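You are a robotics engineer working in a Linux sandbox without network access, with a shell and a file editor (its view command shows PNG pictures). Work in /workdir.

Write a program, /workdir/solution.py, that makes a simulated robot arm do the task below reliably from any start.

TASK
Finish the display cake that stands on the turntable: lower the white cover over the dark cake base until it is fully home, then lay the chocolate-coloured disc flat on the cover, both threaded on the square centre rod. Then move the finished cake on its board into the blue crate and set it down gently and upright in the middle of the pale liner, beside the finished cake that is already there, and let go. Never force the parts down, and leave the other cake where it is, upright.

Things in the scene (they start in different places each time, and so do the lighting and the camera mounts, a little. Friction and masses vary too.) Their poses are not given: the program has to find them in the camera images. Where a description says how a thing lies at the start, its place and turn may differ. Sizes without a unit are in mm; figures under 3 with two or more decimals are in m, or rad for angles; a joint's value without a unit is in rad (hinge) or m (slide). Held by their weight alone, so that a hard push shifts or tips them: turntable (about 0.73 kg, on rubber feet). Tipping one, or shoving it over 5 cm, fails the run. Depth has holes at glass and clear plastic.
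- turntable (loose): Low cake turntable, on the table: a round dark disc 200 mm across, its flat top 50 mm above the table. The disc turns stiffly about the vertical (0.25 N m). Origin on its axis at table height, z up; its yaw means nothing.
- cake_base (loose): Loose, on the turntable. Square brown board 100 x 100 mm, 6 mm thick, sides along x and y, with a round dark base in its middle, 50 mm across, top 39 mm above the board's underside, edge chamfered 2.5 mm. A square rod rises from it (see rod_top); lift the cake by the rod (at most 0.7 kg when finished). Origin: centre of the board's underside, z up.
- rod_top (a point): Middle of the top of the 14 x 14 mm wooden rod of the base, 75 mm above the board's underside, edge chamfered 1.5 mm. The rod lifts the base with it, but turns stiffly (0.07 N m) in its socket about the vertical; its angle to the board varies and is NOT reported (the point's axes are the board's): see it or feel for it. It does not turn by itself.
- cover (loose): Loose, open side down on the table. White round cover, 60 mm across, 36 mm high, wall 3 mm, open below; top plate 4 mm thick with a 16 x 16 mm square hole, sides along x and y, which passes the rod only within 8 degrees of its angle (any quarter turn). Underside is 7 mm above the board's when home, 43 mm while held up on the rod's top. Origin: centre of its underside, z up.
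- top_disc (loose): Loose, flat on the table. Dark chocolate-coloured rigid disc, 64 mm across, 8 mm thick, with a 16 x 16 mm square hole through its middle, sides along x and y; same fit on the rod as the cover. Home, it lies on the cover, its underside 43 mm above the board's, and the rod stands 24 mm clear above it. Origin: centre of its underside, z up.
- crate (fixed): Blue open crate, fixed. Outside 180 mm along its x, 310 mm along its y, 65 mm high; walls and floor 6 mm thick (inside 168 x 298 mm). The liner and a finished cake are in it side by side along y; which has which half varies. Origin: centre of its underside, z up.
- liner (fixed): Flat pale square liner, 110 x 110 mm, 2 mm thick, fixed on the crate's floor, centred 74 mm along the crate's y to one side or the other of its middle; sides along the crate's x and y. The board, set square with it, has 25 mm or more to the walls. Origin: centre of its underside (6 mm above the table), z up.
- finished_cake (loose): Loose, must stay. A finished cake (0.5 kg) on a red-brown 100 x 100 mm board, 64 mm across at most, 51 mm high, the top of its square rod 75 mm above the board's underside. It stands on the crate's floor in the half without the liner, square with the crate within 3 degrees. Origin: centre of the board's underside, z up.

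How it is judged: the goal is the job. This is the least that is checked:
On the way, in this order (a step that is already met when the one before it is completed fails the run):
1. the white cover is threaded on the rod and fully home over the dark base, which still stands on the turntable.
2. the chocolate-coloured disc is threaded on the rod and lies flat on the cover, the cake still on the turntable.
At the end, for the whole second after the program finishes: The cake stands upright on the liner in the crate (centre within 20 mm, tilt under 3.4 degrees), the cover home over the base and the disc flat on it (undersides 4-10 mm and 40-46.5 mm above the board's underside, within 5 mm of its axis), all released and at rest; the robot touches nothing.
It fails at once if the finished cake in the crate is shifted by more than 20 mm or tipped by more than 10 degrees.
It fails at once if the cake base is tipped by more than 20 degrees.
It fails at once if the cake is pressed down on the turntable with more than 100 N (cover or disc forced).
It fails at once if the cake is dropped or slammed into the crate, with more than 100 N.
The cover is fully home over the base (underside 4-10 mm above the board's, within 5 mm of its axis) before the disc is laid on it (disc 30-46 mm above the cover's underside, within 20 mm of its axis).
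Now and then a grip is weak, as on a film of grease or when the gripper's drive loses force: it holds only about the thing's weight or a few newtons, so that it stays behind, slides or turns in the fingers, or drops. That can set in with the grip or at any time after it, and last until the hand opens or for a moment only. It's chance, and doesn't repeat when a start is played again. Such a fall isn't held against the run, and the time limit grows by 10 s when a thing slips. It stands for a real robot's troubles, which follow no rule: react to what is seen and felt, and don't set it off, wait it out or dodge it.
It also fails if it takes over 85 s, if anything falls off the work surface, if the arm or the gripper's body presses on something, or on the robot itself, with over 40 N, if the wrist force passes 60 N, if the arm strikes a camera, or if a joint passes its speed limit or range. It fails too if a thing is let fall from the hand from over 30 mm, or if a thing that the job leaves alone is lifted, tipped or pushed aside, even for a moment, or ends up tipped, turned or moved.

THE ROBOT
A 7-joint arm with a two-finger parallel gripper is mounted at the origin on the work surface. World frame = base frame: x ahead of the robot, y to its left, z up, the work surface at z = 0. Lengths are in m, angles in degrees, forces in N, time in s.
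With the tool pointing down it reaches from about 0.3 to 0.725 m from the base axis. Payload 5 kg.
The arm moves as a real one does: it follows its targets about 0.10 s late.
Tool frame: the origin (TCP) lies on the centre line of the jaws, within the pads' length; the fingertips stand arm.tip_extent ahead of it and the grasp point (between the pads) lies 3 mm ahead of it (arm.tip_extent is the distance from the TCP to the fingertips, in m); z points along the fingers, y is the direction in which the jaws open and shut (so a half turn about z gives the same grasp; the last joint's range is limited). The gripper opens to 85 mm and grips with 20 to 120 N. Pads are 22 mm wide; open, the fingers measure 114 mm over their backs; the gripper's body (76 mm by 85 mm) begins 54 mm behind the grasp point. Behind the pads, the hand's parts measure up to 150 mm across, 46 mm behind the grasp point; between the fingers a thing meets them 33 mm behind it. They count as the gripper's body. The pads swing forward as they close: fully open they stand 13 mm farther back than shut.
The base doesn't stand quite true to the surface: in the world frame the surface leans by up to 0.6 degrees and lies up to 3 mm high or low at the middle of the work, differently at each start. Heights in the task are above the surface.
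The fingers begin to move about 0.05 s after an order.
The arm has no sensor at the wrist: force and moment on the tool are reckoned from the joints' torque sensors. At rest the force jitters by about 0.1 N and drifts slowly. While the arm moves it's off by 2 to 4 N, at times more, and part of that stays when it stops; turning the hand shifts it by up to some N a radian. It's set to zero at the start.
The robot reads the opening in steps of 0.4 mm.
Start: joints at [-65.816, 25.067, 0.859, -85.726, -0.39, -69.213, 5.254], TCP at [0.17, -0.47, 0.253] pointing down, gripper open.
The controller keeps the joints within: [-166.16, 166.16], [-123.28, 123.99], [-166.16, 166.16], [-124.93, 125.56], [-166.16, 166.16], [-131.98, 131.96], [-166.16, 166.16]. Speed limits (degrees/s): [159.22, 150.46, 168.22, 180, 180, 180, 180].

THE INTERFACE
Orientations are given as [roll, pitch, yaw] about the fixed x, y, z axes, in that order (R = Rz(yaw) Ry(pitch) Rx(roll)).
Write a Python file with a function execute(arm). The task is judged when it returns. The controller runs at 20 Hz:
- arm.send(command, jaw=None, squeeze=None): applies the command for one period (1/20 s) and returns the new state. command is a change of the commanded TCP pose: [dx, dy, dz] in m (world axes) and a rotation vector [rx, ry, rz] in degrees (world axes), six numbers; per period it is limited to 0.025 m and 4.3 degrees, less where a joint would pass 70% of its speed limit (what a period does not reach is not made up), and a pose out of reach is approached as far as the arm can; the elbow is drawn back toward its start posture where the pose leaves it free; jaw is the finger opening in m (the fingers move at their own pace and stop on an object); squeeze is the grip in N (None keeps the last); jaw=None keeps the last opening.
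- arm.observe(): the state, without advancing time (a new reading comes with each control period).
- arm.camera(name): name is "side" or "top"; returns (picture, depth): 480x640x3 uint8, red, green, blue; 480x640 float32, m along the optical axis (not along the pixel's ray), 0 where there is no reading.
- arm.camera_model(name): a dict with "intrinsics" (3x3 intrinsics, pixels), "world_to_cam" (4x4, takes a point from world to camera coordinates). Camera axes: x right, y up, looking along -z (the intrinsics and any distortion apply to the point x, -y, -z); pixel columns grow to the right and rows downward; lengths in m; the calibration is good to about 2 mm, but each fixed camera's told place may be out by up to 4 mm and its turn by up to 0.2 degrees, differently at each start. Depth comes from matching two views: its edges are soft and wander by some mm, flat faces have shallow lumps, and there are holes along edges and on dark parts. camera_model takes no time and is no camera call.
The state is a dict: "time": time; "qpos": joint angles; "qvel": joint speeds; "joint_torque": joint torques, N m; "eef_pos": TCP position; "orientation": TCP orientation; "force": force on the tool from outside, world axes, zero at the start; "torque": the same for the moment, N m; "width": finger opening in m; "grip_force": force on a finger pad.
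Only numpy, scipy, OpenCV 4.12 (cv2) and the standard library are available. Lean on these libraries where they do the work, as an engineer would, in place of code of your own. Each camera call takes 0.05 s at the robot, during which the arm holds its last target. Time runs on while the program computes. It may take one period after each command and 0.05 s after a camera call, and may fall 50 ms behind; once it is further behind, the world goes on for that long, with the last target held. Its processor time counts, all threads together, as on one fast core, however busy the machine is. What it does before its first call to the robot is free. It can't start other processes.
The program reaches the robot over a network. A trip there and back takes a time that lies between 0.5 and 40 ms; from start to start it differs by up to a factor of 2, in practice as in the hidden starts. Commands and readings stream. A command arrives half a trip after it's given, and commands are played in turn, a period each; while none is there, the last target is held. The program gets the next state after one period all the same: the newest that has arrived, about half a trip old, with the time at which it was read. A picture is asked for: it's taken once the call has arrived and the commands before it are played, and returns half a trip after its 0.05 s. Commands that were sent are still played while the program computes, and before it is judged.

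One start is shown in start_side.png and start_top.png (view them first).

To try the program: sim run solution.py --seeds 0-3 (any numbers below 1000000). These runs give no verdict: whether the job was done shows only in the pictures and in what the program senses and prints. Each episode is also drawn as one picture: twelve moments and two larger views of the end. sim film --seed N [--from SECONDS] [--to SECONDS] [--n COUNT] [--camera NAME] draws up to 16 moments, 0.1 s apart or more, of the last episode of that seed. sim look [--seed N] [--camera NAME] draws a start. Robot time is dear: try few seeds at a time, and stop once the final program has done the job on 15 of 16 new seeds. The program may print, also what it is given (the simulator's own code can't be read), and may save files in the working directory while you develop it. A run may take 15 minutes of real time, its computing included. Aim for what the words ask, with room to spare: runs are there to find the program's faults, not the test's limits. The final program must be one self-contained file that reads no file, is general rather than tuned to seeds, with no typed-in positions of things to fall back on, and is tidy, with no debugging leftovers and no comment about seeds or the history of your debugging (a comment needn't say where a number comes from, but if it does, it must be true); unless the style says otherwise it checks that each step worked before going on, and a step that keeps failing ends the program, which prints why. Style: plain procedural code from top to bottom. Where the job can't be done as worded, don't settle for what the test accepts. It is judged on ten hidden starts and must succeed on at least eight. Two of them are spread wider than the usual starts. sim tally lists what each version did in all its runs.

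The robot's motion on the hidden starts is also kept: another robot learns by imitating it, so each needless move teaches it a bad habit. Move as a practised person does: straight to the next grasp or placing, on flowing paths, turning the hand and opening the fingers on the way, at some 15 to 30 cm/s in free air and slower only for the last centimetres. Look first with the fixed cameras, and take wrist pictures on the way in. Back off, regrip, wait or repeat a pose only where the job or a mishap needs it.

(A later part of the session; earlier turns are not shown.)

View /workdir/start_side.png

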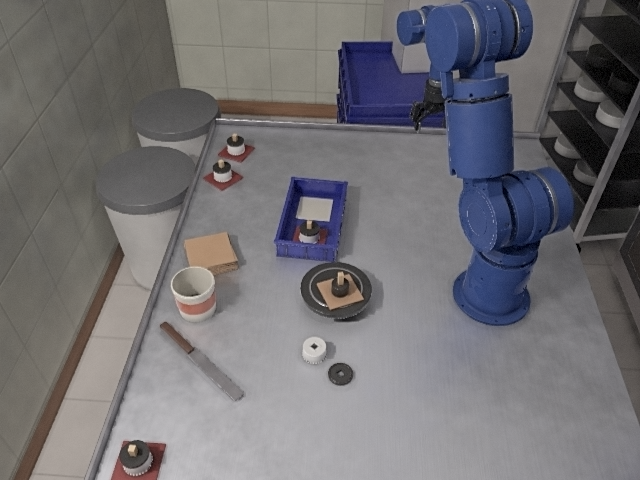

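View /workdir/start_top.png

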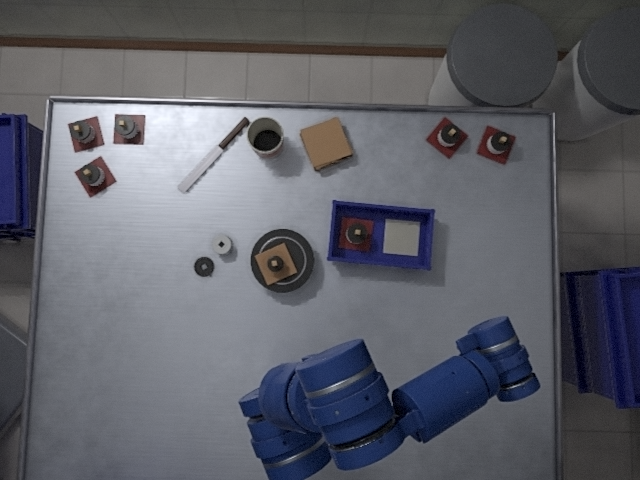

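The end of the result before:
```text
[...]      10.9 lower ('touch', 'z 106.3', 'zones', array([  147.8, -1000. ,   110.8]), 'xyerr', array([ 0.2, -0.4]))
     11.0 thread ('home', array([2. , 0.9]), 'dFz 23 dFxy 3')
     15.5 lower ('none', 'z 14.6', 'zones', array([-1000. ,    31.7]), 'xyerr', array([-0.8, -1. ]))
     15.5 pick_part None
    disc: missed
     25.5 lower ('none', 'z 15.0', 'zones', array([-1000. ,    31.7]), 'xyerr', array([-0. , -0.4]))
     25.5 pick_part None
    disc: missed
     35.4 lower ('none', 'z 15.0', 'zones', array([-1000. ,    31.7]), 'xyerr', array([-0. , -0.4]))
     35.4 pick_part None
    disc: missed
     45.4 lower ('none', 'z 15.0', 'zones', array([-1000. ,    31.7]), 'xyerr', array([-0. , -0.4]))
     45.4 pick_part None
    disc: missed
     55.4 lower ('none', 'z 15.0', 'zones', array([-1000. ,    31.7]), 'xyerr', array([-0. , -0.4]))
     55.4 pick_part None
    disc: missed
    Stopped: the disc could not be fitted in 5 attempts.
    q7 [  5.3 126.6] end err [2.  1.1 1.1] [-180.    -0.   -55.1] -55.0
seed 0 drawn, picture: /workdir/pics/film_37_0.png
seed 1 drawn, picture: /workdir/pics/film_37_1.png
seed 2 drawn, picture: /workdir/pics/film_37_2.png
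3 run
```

```bash
cd /workdir; cat > pl.py <<'E'
import pickle,sys,numpy as np
np.set_printoptions(precision=1,suppress=True,linewidth=200)
L,P=pickle.load(open('data/run_%s.pkl'%sys.argv[1],'rb'))
for r in sys.argv[2:]:
    a,b=map(float,r.split(':'));print()
    for t,p,y,s in L:
        if a<=s['time']<=b:print('%.2f'%s['time'],t[-22:].ljust(22),'z %.1f'%(p[2]*1e3),'act %.1f'%(s['eef_pos'][2]*1e3),(s['eef_pos']-p)[:2]*1e3,s['force'],'w %.1f g %.0f'%(s['width']*1e3,s['grip_force']))
E
python3 pl.py 470_83 4.7:6.0 7.7:11.5 15.0:16.9 21.0:22.7 25.7:26.5
```

View /workdir/pics/film_37_0.png

```text

4.70 pick_part/glide        z 71.4 act 86.8 [0.3 1.3] [-3.8  0.5 -0. ] w 84.9 g 0
4.75 pick_part/glide        z 65.8 act 79.4 [0.2 0.7] [-3.6 -0.3 -0.7] w 84.9 g 0
4.80 pick_part/glide        z 61.0 act 72.8 [ 0.2 -0.1] [-3.9  0.  -1.1] w 84.9 g 0
4.85 pick_part/glide        z 57.0 act 67.1 [ 0.3 -0.6] [-3.4 -0.5 -1. ] w 84.9 g 0
4.90 pick_part/glide        z 53.7 act 62.2 [ 0.5 -1.1] [-3.5 -0.1 -1.1] w 84.9 g 0
4.95 pick_part/glide        z 51.0 act 58.1 [ 0.6 -1.5] [-3.5  0.3 -1.6] w 84.9 g 0
5.00 pick_part/glide        z 49.9 act 54.8 [ 0.8 -1.8] [-4.  -0.  -1.6] w 84.9 g 0
5.05 pick_part/glide        z 48.8 act 52.4 [ 0.9 -2.1] [-3.4 -0.4 -1. ] w 84.9 g 0
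5.10 pick_part/glide        z 47.6 act 50.7 [ 0.7 -1.8] [-3.9 -0.2 -1. ] w 84.9 g 0
5.15 pick_part/dwell        z 47.6 act 49.6 [ 0.7 -1.4] [-4.  -0.4 -0.8] w 84.9 g 0
5.20 pick_part/dwell        z 47.6 act 48.9 [ 0.5 -1.1] [-4.1 -0.6 -0.6] w 80.6 g 0
5.25 pick_part/dwell        z 47.6 act 48.5 [ 0.2 -1. ] [-4.1 -0.8 -0.4] w 73.9 g 0
5.30 pick_part/dwell        z 47.6 act 48.3 [-0.  -0.8] [-3.8 -0.5 -0.5] w 66.8 g 0
5.35 pick_part/dwell        z 47.6 act 48.2 [-0.3 -0.6] [-2.5  1.   0.4] w 59.7 g 0
5.40 pick_part/dwell        z 47.6 act 48.6 [-0.1 -0.7] [-2.5  4.  33.5] w 57.8 g 49
5.45 pick_part/dwell        z 47.6 act 48.6 [-0.1 -0.7] [-2.7  1.6 32.8] w 57.8 g 49
5.50 pick_part/dwell        z 47.6 act 48.6 [-0.1 -0.8] [-1.2  2.  31.1] w 57.8 g 49
5.55 glide                  z 48.8 act 48.7 [-0.1 -0.7] [-0.4  1.6 24.4] w 57.8 g 49
5.60 glide                  z 50.6 act 48.7 [-0.2 -0.7] [-0.5  0.4 16.5] w 57.8 g 50
5.65 glide                  z 54.2 act 48.8 [-0.2 -0.7] [-1.3 -0.9 11. ] w 57.8 g 51
5.70 glide                  z 59.3 act 48.9 [-0.3 -0.6] [-3.9 -2.   3.8] w 57.8 g 52
5.75 glide                  z 65.8 act 49.1 [-1.1 -0.3] [-2.7 -0.1 -1.9] w 57.4 g 53
5.80 glide                  z 73.8 act 50.9 [-3.3 -0.8] [-4.2  0.3 -3.4] w 57.4 g 53
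5.85 glide                  z 83.2 act 55.7 [-4.3 -1.1] [-3.8  0.6 -4. ] w 57.4 g 53
5.90 glide                  z 94.1 act 64.1 [-3.5 -0.8] [-3.7 -0.7 -3. ] w 57.4 g 53
5.95 glide                  z 106.2 act 75.1 [-1.7  0.6] [-2.3 -0.7 -3. ] w 57.4 g 53
6.00 glide                  z 119.5 act 87.4 [0.2 3.3] [-2.3  0.8 -2.4] w 57.4 g 53

7.70 glide                  z 176.7 act 187.3 [4.1 3.9] [ 0.8  1.  -2.2] w 57.4 g 53
7.75 glide                  z 173.5 act 184.2 [2.3 2.3] [ 0.6  1.  -2.4] w 57.4 g 53
7.80 glide                  z 170.9 act 181.6 [1.7 1.3] [ 0.9  1.4 -2. ] w 57.4 g 53
7.85 glide                  z 169.2 act 178.8 [1.5 0.3] [ 1.2  0.9 -1.5] w 57.4 g 53
7.90 glide                  z 168.4 act 175.9 [ 1.3 -0.6] [ 1.3  1.1 -1.4] w 57.4 g 53
7.95 glide                  z 167.6 act 173.1 [ 0.8 -1.3] [ 0.9  0.8 -2. ] w 57.4 g 53
8.00 sight_cover/dwell      z 167.6 act 171.0 [ 0.2 -1.9] [ 0.6  0.5 -1.7] w 57.4 g 53
8.05 sight_cover/dwell      z 167.6 act 169.5 [-0.3 -2.4] [ 1.1  0.9 -1.8] w 57.4 g 53
8.17 thread/lower           z 165.6 act 168.5 [-2.4 -2.7] [ 0.7  0.7 -1.6] w 57.4 g 53
8.22 thread/lower           z 163.6 act 168.1 [-1.7 -1.9] [ 0.5  0.6 -0.9] w 57.4 g 53
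8.27 thread/lower           z 161.6 act 167.1 [-0.6 -0.9] [ 0.2  0.5 -0.9] w 57.4 g 53
8.32 thread/lower           z 159.6 act 165.6 [ 0.7 -0.1] [ 0.4  0.4 -0.3] w 57.4 g 53
8.37 thread/lower           z 157.6 act 163.4 [1.2 0.4] [ 0.5 -0.2 -0.6] w 57.4 g 53
8.42 thread/lower           z 155.6 act 160.8 [0.9 0.6] [-0.3  0.2 -0.6] w 57.4 g 53
8.47 thread/lower           z 153.6 act 158.2 [0.3 0.7] [ 0.1  0.2 -0.9] w 57.4 g 53
8.52 thread/lower           z 151.6 act 155.9 [-0.2  0.2] [ 0.2  0.1 -0.9] w 57.4 g 53
8.57 thread/lower           z 149.6 act 153.8 [-0.3 -0.1] [ 0.3  0.5 -0.8] w 57.4 g 53
8.62 thread/lower           z 148.2 act 151.9 [-0.2 -0.3] [ 0.2 -0.2 -1.3] w 57.4 g 53
8.67 thread/lower           z 147.2 act 150.2 [-0.2 -0.3] [-0.2  0.1 -1.3] w 57.4 g 53
8.72 thread/lower           z 146.5 act 148.6 [-0.2 -0.2] [ 0.1  0.1 -1.1] w 57.4 g 53
8.77 thread/lower           z 145.9 act 147.5 [-0.2 -0.2] [ 0.3  0.2 -1.5] w 57.4 g 53
8.82 thread/lower           z 145.4 act 146.7 [-0.2 -0.2] [ 0.   0.5 -1.5] w 57.4 g 53
8.87 thread/lower           z 144.8 act 146.2 [-0.1 -0.2] [ 0.1  0.4 -1.3] w 57.4 g 53
8.92 thread/lower           z 144.3 act 145.9 [ 0.1 -0.3] [ 0.1  0.3 -1.1] w 57.4 g 53
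8.97 thread/lower           z 143.7 act 145.5 [ 0.2 -0.3] [-0.1  0.1 -1. ] w 57.4 g 53
9.02 thread/lower           z 143.2 act 145.0 [ 0.2 -0.3] [-0.3  0.  -1.1] w 57.4 g 53
9.07 thread/lower           z 142.6 act 144.5 [ 0.3 -0.3] [-0.5 -0.3 -1.2] w 57.4 g 53
9.12 thread/lower           z 142.1 act 143.9 [ 0.2 -0.3] [-0.4 -0.2 -1.2] w 57.4 g 53
9.17 thread/lower           z 141.5 act 143.3 [ 0.1 -0.3] [-0.3  0.  -1.1] w 57.4 g 53
9.22 thread/lower           z 141.0 act 142.7 [ 0.1 -0.3] [-0.4 -0.2 -0.9] w 57.4 g 53
9.27 thread/lower           z 140.4 act 142.1 [ 0.1 -0.3] [-0.3  0.  -0.6] w 57.4 g 53
9.32 thread/lower           z 139.9 act 141.5 [ 0.1 -0.3] [-0.3  0.  -0.7] w 57.4 g 53
9.37 thread/lower           z 139.3 act 140.9 [ 0.1 -0.3] [ 0.1  0.1 -0.9] w 57.4 g 53
9.42 thread/lower           z 138.8 act 140.4 [ 0.1 -0.3] [-0.2 -0.1 -1. ] w 57.4 g 53
9.47 thread/lower           z 138.2 act 139.8 [ 0.1 -0.3] [-0.2 -0.2 -0.8] w 57.4 g 53
9.52 thread/lower           z 137.7 act 139.3 [ 0.  -0.3] [-0.7  0.1 -1.2] w 57.4 g 53
9.57 thread/lower           z 137.1 act 138.7 [-0.1 -0.3] [-1.2  0.2 -0.9] w 57.4 g 54
9.62 thread/lower           z 136.6 act 138.1 [-0.1 -0.3] [-1.   0.  -0.8] w 57.4 g 54
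9.67 thread/lower           z 136.0 act 137.6 [-0.1 -0.3] [-1.4 -0.3 -0.5] w 57.4 g 54
9.72 thread/lower           z 135.5 act 137.1 [-0.  -0.3] [-1.2 -0.4 -0.9] w 57.4 g 54
9.77 thread/lower           z 134.2 act 136.5 [ 0.  -0.3] [-1.4 -0.4 -0.6] w 57.4 g 54
9.82 thread/lower           z 132.2 act 135.8 [ 0.1 -0.3] [-1.  -0.5 -0.3] w 57.4 g 54
9.87 thread/lower           z 130.2 act 134.8 [ 0.4 -0.4] [-1.1 -0.5 -0.4] w 57.4 g 54
9.92 thread/lower           z 128.2 act 133.2 [ 0.5 -0.4] [-0.9 -0.7  0.4] w 57.4 g 54
9.97 thread/lower           z 126.2 act 131.2 [ 0.4 -0.4] [-0.9 -1.2 -0.1] w 57.4 g 53
10.02 thread/lower           z 124.2 act 128.9 [ 0.3 -0.3] [-0.9 -1.2 -0.7] w 57.4 g 53
10.07 thread/lower           z 122.2 act 126.7 [ 0.1 -0.3] [-0.4 -0.7 -0.8] w 57.4 g 53
10.12 thread/lower           z 120.2 act 124.5 [ 0.  -0.3] [ 0.  -0.1 -0.6] w 57.4 g 53
10.17 thread/lower           z 118.2 act 122.4 [-0.  -0.3] [ 0.2  0.2 -0.7] w 57.4 g 53
10.22 thread/lower           z 116.2 act 120.4 [-0.  -0.3] [-0.  -0.5 -1. ] w 57.4 g 53
10.27 thread/lower           z 114.2 act 118.5 [ 0.  -0.3] [ 0.1 -0.7 -1. ] w 57.4 g 53
10.32 thread/lower           z 112.2 act 116.6 [ 0.  -0.4] [ 0.3 -0.6 -0.7] w 57.4 g 53
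10.37 thread/lower           z 110.9 act 114.7 [ 0.1 -0.3] [-0.  -0.5 -0.5] w 57.4 g 53
10.42 thread/lower           z 110.0 act 112.9 [-0.  -0.4] [ 0.1 -0.2 -0.7] w 57.4 g 53
10.47 thread/lower           z 109.3 act 111.3 [-0.2 -0.3] [ 0.5  0.3 -1.2] w 57.4 g 53
10.52 thread/lower           z 108.8 act 110.2 [-0.3 -0.3] [ 0.   0.4 -1.3] w 57.4 g 53
10.57 thread/lower           z 108.2 act 109.5 [-0.2 -0.3] [ 0.   0.1 -1.1] w 57.4 g 53
10.62 thread/lower           z 107.7 act 109.0 [-0.1 -0.3] [ 0.1  0.3 -0.9] w 57.4 g 53
10.67 thread/lower           z 107.1 act 108.7 [ 0.1 -0.3] [ 0.4  0.1 -0.7] w 57.4 g 53
10.72 thread/lower           z 106.6 act 108.3 [ 0.2 -0.2] [ 0.2  0.1 -0.4] w 57.4 g 53
10.77 thread/lower           z 106.0 act 107.9 [ 0.3 -0.2] [-0.1  0.3 -0.5] w 57.4 g 53
10.82 thread/lower           z 105.5 act 107.4 [ 0.3 -0.3] [-0.1  0.7 -0.2] w 57.4 g 53
10.87 thread/lower           z 104.9 act 106.8 [ 0.2 -0.3] [-0.3  0.9 -0.1] w 57.4 g 53
10.92 thread/lower           z 104.4 act 106.2 [ 0.2 -0.3] [ 0.   0.7 -0.5] w 57.4 g 53
10.97 thread/lower           z 103.8 act 105.5 [ 0.1 -0.3] [ 0.1  0.7 -0.8] w 57.4 g 53
11.02 thread/lower           z 103.3 act 105.0 [ 0.1 -0.3] [-1.1  1.1 14.1] w 57.4 g 55
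11.07 thread/ease            z 106.0 act 104.8 [ 0.1 -0.4] [-1.9  6.1 29.9] w 57.4 g 57
11.12 release/dwell          z 106.0 act 104.8 [ 0.1 -0.4] [-2.5  5.4 29.7] w 57.4 g 57
11.17 release/dwell          z 106.0 act 104.7 [ 0.1 -0.4] [-0.1  0.   0.1] w 62.1 g 0
11.22 release/dwell          z 106.0 act 104.7 [ 0.1 -0.4] [-0.1  0.1 -0.2] w 69.2 g 0
11.27 pick_part/glide        z 107.2 act 104.6 [ 0.1 -0.3] [-0.2  0.2 -0.1] w 76.2 g 0
11.32 pick_part/glide        z 109.1 act 104.6 [ 0.1 -0.2] [-0.3  0.1 -0.3] w 79.8 g 0
11.37 pick_part/glide        z 112.7 act 104.6 [ 0.1 -0.2] [ 0.5  0.2 -0.5] w 80.2 g 0
11.42 pick_part/glide        z 117.9 act 105.2 [-1.6 -0.2] [ 0.2  0.1 -1.4] w 80.2 g 0
11.47 pick_part/glide        z 124.5 act 107.4 [-4.2 -0.1] [-0.6  0.1 -2.5] w 80.2 g 0

15.02 pick_part/lower        z 19.8 act 21.4 [-0.  -0.4] [-3.6 -0.1 -0.5] w 80.2 g 0
15.07 pick_part/lower        z 19.2 act 20.8 [ 0.  -0.4] [-3.7 -0.2 -0.3] w 80.2 g 0
15.12 pick_part/lower        z 18.7 act 20.3 [ 0.  -0.4] [-3.9 -0.2 -0.1] w 80.2 g 0
15.17 pick_part/lower        z 18.1 act 19.7 [ 0.  -0.4] [-4.2 -0.3 -0.2] w 80.2 g 0
15.22 pick_part/lower        z 17.6 act 19.2 [ 0.  -0.4] [-3.9 -0.4 -0. ] w 80.2 g 0
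15.27 pick_part/lower        z 17.0 act 18.7 [ 0.  -0.4] [-3.9 -0.5 -0. ] w 80.2 g 0
15.32 pick_part/lower        z 16.5 act 18.1 [ 0.1 -0.3] [-3.7 -0.6  0. ] w 80.2 g 0
15.37 pick_part/lower        z 15.9 act 17.5 [ 0.  -0.4] [-3.8 -0.6 -0.3] w 80.2 g 0
15.42 pick_part/lower        z 15.4 act 17.0 [ 0.1 -0.3] [-4.1 -0.6 -0.3] w 80.2 g 0
15.47 pick_part/lower        z 14.8 act 16.4 [ 0.1 -0.4] [-4.  -0.6 -0.4] w 80.2 g 0
15.52 pick_part/lower        z 14.3 act 15.9 [ 0.1 -0.3] [-4.2 -0.8 -0.3] w 80.2 g 0
15.57 pick_part/lower        z 13.7 act 15.3 [ 0.1 -0.3] [-4.4 -1.   4.1] w 80.2 g 3
15.62 pick_part/ease         z 16.3 act 15.1 [ 0.2 -0.2] [-11.6  -2.7  33.5] w 80.2 g 17
15.67 pick_part              z 21.4 act 15.2 [ 0.3 -0.2] [-14.3  -6.7  21.3] w 80.2 g 11
15.72 pick_part/dwell        z 21.4 act 15.3 [ 0.2 -0.2] [-10.3  -4.9  11.8] w 80.2 g 6
15.77 pick_part/dwell        z 21.4 act 15.7 [ 0.1 -0.3] [-3.6 -0.8 -0.7] w 80.2 g 0
15.82 pick_part/dwell        z 21.4 act 16.4 [ 0.1 -0.2] [-3.5 -0.5 -0.9] w 80.2 g 0
15.87 pick_part/dwell        z 21.4 act 17.2 [-0.1 -0.3] [-3.9 -0.3 -0.8] w 80.2 g 0
15.92 pick_part/dwell        z 21.4 act 18.0 [-0.2 -0.3] [-3.9 -0.  -1. ] w 80.2 g 0
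15.97 pick_part/dwell        z 21.4 act 18.8 [-0.2 -0.3] [-3.7  0.2 -1. ] w 80.2 g 0
16.02 pick_part/dwell        z 21.4 act 19.5 [-0.1 -0.3] [-3.9  0.2 -0.9] w 80.2 g 0
16.07 pick_part/dwell        z 21.4 act 20.2 [ 0.1 -0.3] [-3.7  0.1 -1. ] w 80.2 g 0
16.12 pick_part/dwell        z 21.4 act 20.7 [ 0.1 -0.3] [-3.9  0.3 -1. ] w 75.5 g 0
16.17 pick_part/dwell        z 21.4 act 21.1 [ 0.2 -0.2] [-3.8  0.3 -1.1] w 68.8 g 0
16.22 pick_part/dwell        z 21.4 act 21.6 [ 0.3 -0.2] [-15.9  -0.9  69.4] w 61.7 g 57
16.27 pick_part/dwell        z 21.4 act 22.3 [ 0.5 -0.1] [-7.6 -2.9 17.8] w 60.1 g 93
16.32 pick_part/dwell        z 21.4 act 22.6 [0.7 0.1] [-3.5  1.2  2.4] w 59.7 g 96
16.37 glide                  z 22.5 act 22.7 [0.6 0. ] [-3.7  0.4  0.7] w 59.7 g 96
16.42 glide                  z 24.4 act 22.7 [0.5 0. ] [-3.9  0.2 -0.7] w 59.7 g 96
16.47 glide                  z 28.0 act 22.8 [ 0.1 -0.2] [-3.5  0.6 -1.8] w 59.7 g 97
16.52 glide                  z 33.1 act 23.9 [-0.9 -1. ] [-3.7  0.3 -2.4] w 59.7 g 97
16.57 glide                  z 39.6 act 26.6 [-1.5 -1.6] [-3.4  0.6 -2.7] w 59.7 g 97
16.62 glide                  z 47.7 act 31.3 [-1.5 -1.6] [-3.8  0.4 -2.9] w 59.7 g 97
16.67 glide                  z 57.1 act 37.9 [-1.5 -1.3] [-3.9  0.9 -2.9] w 59.7 g 97
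16.72 glide                  z 68.0 act 46.3 [-1.8 -0.3] [-4.1  1.1 -3.4] w 59.7 g 97
16.77 glide                  z 80.2 act 56.1 [-2.7  1.4] [-3.6  0.4 -3.3] w 59.7 g 97
16.82 glide                  z 93.5 act 67.0 [-4.5  4.1] [-3.1 -0.  -3.2] w 59.7 g 97
16.87 glide                  z 107.1 act 79.2 [-7.3  8.2] [-3.   0.2 -1.7] w 59.7 g 97

21.02 thread/lower           z 113.5 act 115.4 [ 0.1 -0.3] [ 0.6 -0.3 -1. ] w 59.7 g 97
21.07 thread/lower           z 113.0 act 114.8 [ 0.1 -0.3] [ 0.6 -0.5 -0.9] w 59.7 g 97
21.12 thread/lower           z 112.4 act 114.2 [ 0.1 -0.3] [ 0.6 -0.3 -1. ] w 59.7 g 97
21.17 thread/lower           z 111.9 act 113.7 [ 0.1 -0.4] [-0.8  1.4 19.8] w 59.7 g 99
21.22 thread/ease            z 114.7 act 113.6 [ 0.1 -0.4] [-2.9  3.8 31.1] w 59.7 g 100
21.27 release/dwell          z 114.7 act 113.6 [ 0.2 -0.4] [-4.7  4.8 33.3] w 59.7 g 101
21.32 release/dwell          z 114.7 act 113.4 [ 0.2 -0.4] [0.3 0.6 0.1] w 64.5 g 0
21.37 release/dwell          z 114.7 act 113.3 [ 0.3 -0.4] [0.6 0.5 0.4] w 71.1 g 0
21.42 carry_cake/shift       z 115.3 act 113.3 [ 0.4 -0.3] [0.6 0.6 0.3] w 78.2 g 0
21.47 carry_cake/shift       z 116.8 act 113.2 [ 0.5 -0.4] [ 0.4  0.7 -0.1] w 79.8 g 0
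21.52 carry_cake/shift       z 119.1 act 113.1 [ 0.6 -0.5] [ 0.5  0.8 -0.3] w 80.2 g 0
21.57 carry_cake/shift       z 121.9 act 113.6 [ 0.6 -0.6] [ 1.   0.7 -1.2] w 80.2 g 0
21.62 carry_cake/shift       z 124.6 act 115.2 [-0.8 -0.5] [ 0.3  0.5 -1.2] w 80.2 g 0
21.67 carry_cake/shift       z 126.9 act 117.8 [-1.7 -0.3] [ 0.5  0.8 -2. ] w 80.2 g 0
21.72 carry_cake/shift       z 128.5 act 121.1 [-2.1 -0.2] [ 0.1  0.5 -1.3] w 80.2 g 0
21.77 carry_cake/shift       z 129.0 act 124.3 [-2.2 -0. ] [ 0.7  1.5 -0.6] w 80.2 g 0
21.82 carry_cake/dwell       z 129.0 act 127.0 [-2.1  0. ] [ 0.9  1.5 -0.3] w 80.2 g 0
21.87 carry_cake/dwell       z 129.0 act 128.7 [-1.8 -0. ] [ 0.2  1.  -0.1] w 75.5 g 0
21.92 carry_cake/dwell       z 129.0 act 129.5 [-1.1 -0.1] [0.3 0.8 0.1] w 68.8 g 0
21.97 carry_cake/dwell       z 129.0 act 129.8 [-0.6 -0.4] [ 0.1  1.  -0.3] w 61.3 g 0
22.02 carry_cake/dwell       z 129.0 act 130.0 [-0.4 -0.5] [ 0.1  0.9 -0.4] w 54.2 g 0
22.07 carry_cake/dwell       z 129.0 act 130.1 [-0.2 -0.5] [ 0.1  1.  -0.2] w 46.4 g 0
22.12 carry_cake/dwell       z 129.0 act 130.1 [-0.2 -0.4] [-0.   0.9 -0.4] w 38.9 g 0
22.17 carry_cake/dwell       z 129.0 act 130.1 [-0.1 -0.3] [-0.1  0.9 -0.4] w 31.0 g 0
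22.22 carry_cake/dwell       z 129.0 act 130.1 [-0.  -0.3] [-0.   1.  -0.5] w 23.2 g 0
22.27 carry_cake/dwell       z 129.0 act 130.0 [ 0.1 -0.2] [-0.1  1.1 -0.5] w 15.3 g 0
22.32 carry_cake/dwell       z 129.0 act 130.2 [ 0.1 -0.4] [-2.2  3.2 17.3] w 11.4 g 98
22.37 carry_cake/dwell       z 129.0 act 130.3 [ 0.2 -0.3] [-3.3  3.3 13. ] w 11.4 g 98
22.42 carry_cake/dwell       z 129.0 act 130.2 [ 0.2 -0.3] [-3.7  2.3 14.2] w 11.4 g 98
22.47 carry_cake/glide       z 129.9 act 130.2 [ 0.2 -0.3] [-3.5  3.2 15. ] w 11.4 g 98
22.52 carry_cake/glide       z 131.9 act 130.2 [ 0.1 -0.4] [-1.2  3.9 14.9] w 11.4 g 98
22.57 carry_cake/glide       z 135.6 act 130.3 [-0.  -0.3] [2.3 2.1 6.2] w 11.4 g 98
22.62 carry_cake/glide       z 140.6 act 131.0 [-0.8 -0.1] [ 0.4  0.9 -6.9] w 11.4 g 98
22.67 carry_cake/glide       z 147.2 act 133.2 [-2.2  0.1] [-0.3  0.5 -7.9] w 11.4 g 98

25.72 carry_cake/lower       z 87.4 act 89.1 [ 0.2 -0.4] [ 0.3 -0.1 -5.1] w 11.4 g 98
25.77 carry_cake/lower       z 86.8 act 88.6 [ 0.1 -0.4] [ 0.4 -0.1 -5. ] w 11.4 g 98
25.82 carry_cake/lower       z 86.3 act 88.0 [ 0.1 -0.4] [ 0.3 -0.2 -5. ] w 11.4 g 98
25.87 carry_cake/lower       z 85.7 act 87.4 [ 0.1 -0.4] [ 0.2 -0.  -5.1] w 11.4 g 98
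25.92 carry_cake/lower       z 85.2 act 86.8 [ 0.1 -0.4] [ 0.4 -0.  -5.1] w 11.4 g 98
25.97 carry_cake/lower       z 84.6 act 86.5 [ 0.1 -0.4] [-0.5  3.6 20.7] w 11.4 g 101
26.02 carry_cake/ease        z 87.5 act 86.5 [ 0.1 -0.4] [-2.   5.8 25.8] w 11.4 g 102
26.07 release/dwell          z 87.5 act 86.4 [ 0.2 -0.5] [-3.5  6.9 28.5] w 11.4 g 102
26.12 release/dwell          z 87.5 act 86.3 [ 0.2 -0.5] [ 0.1 -0.1  0.5] w 16.1 g 0
26.17 release/dwell          z 87.5 act 86.2 [ 0.2 -0.6] [ 0.3 -0.4  0.6] w 23.6 g 0
26.22 shift                  z 88.7 act 86.2 [ 0.3 -0.6] [ 0.2 -0.4  0.6] w 31.0 g 0
26.27 shift                  z 92.2 act 86.2 [ 0.4 -0.6] [ 0.3 -0.5  0.7] w 38.5 g 0
26.32 shift                  z 97.8 act 86.2 [ 0.5 -0.7] [ 0.9 -1.  -0.1] w 45.6 g 0
26.37 shift                  z 105.0 act 87.5 [-1.   0.3] [ 0.6 -1.2 -0.8] w 49.9 g 0
26.42 shift                  z 113.5 act 91.0 [-3.6  1.9] [-0.7 -0.9 -1.2] w 49.9 g 0
26.47 shift                  z 122.5 act 97.5 [-4.9  2.7] [ 0.  -0.8 -1.5] w 49.9 g 0
```

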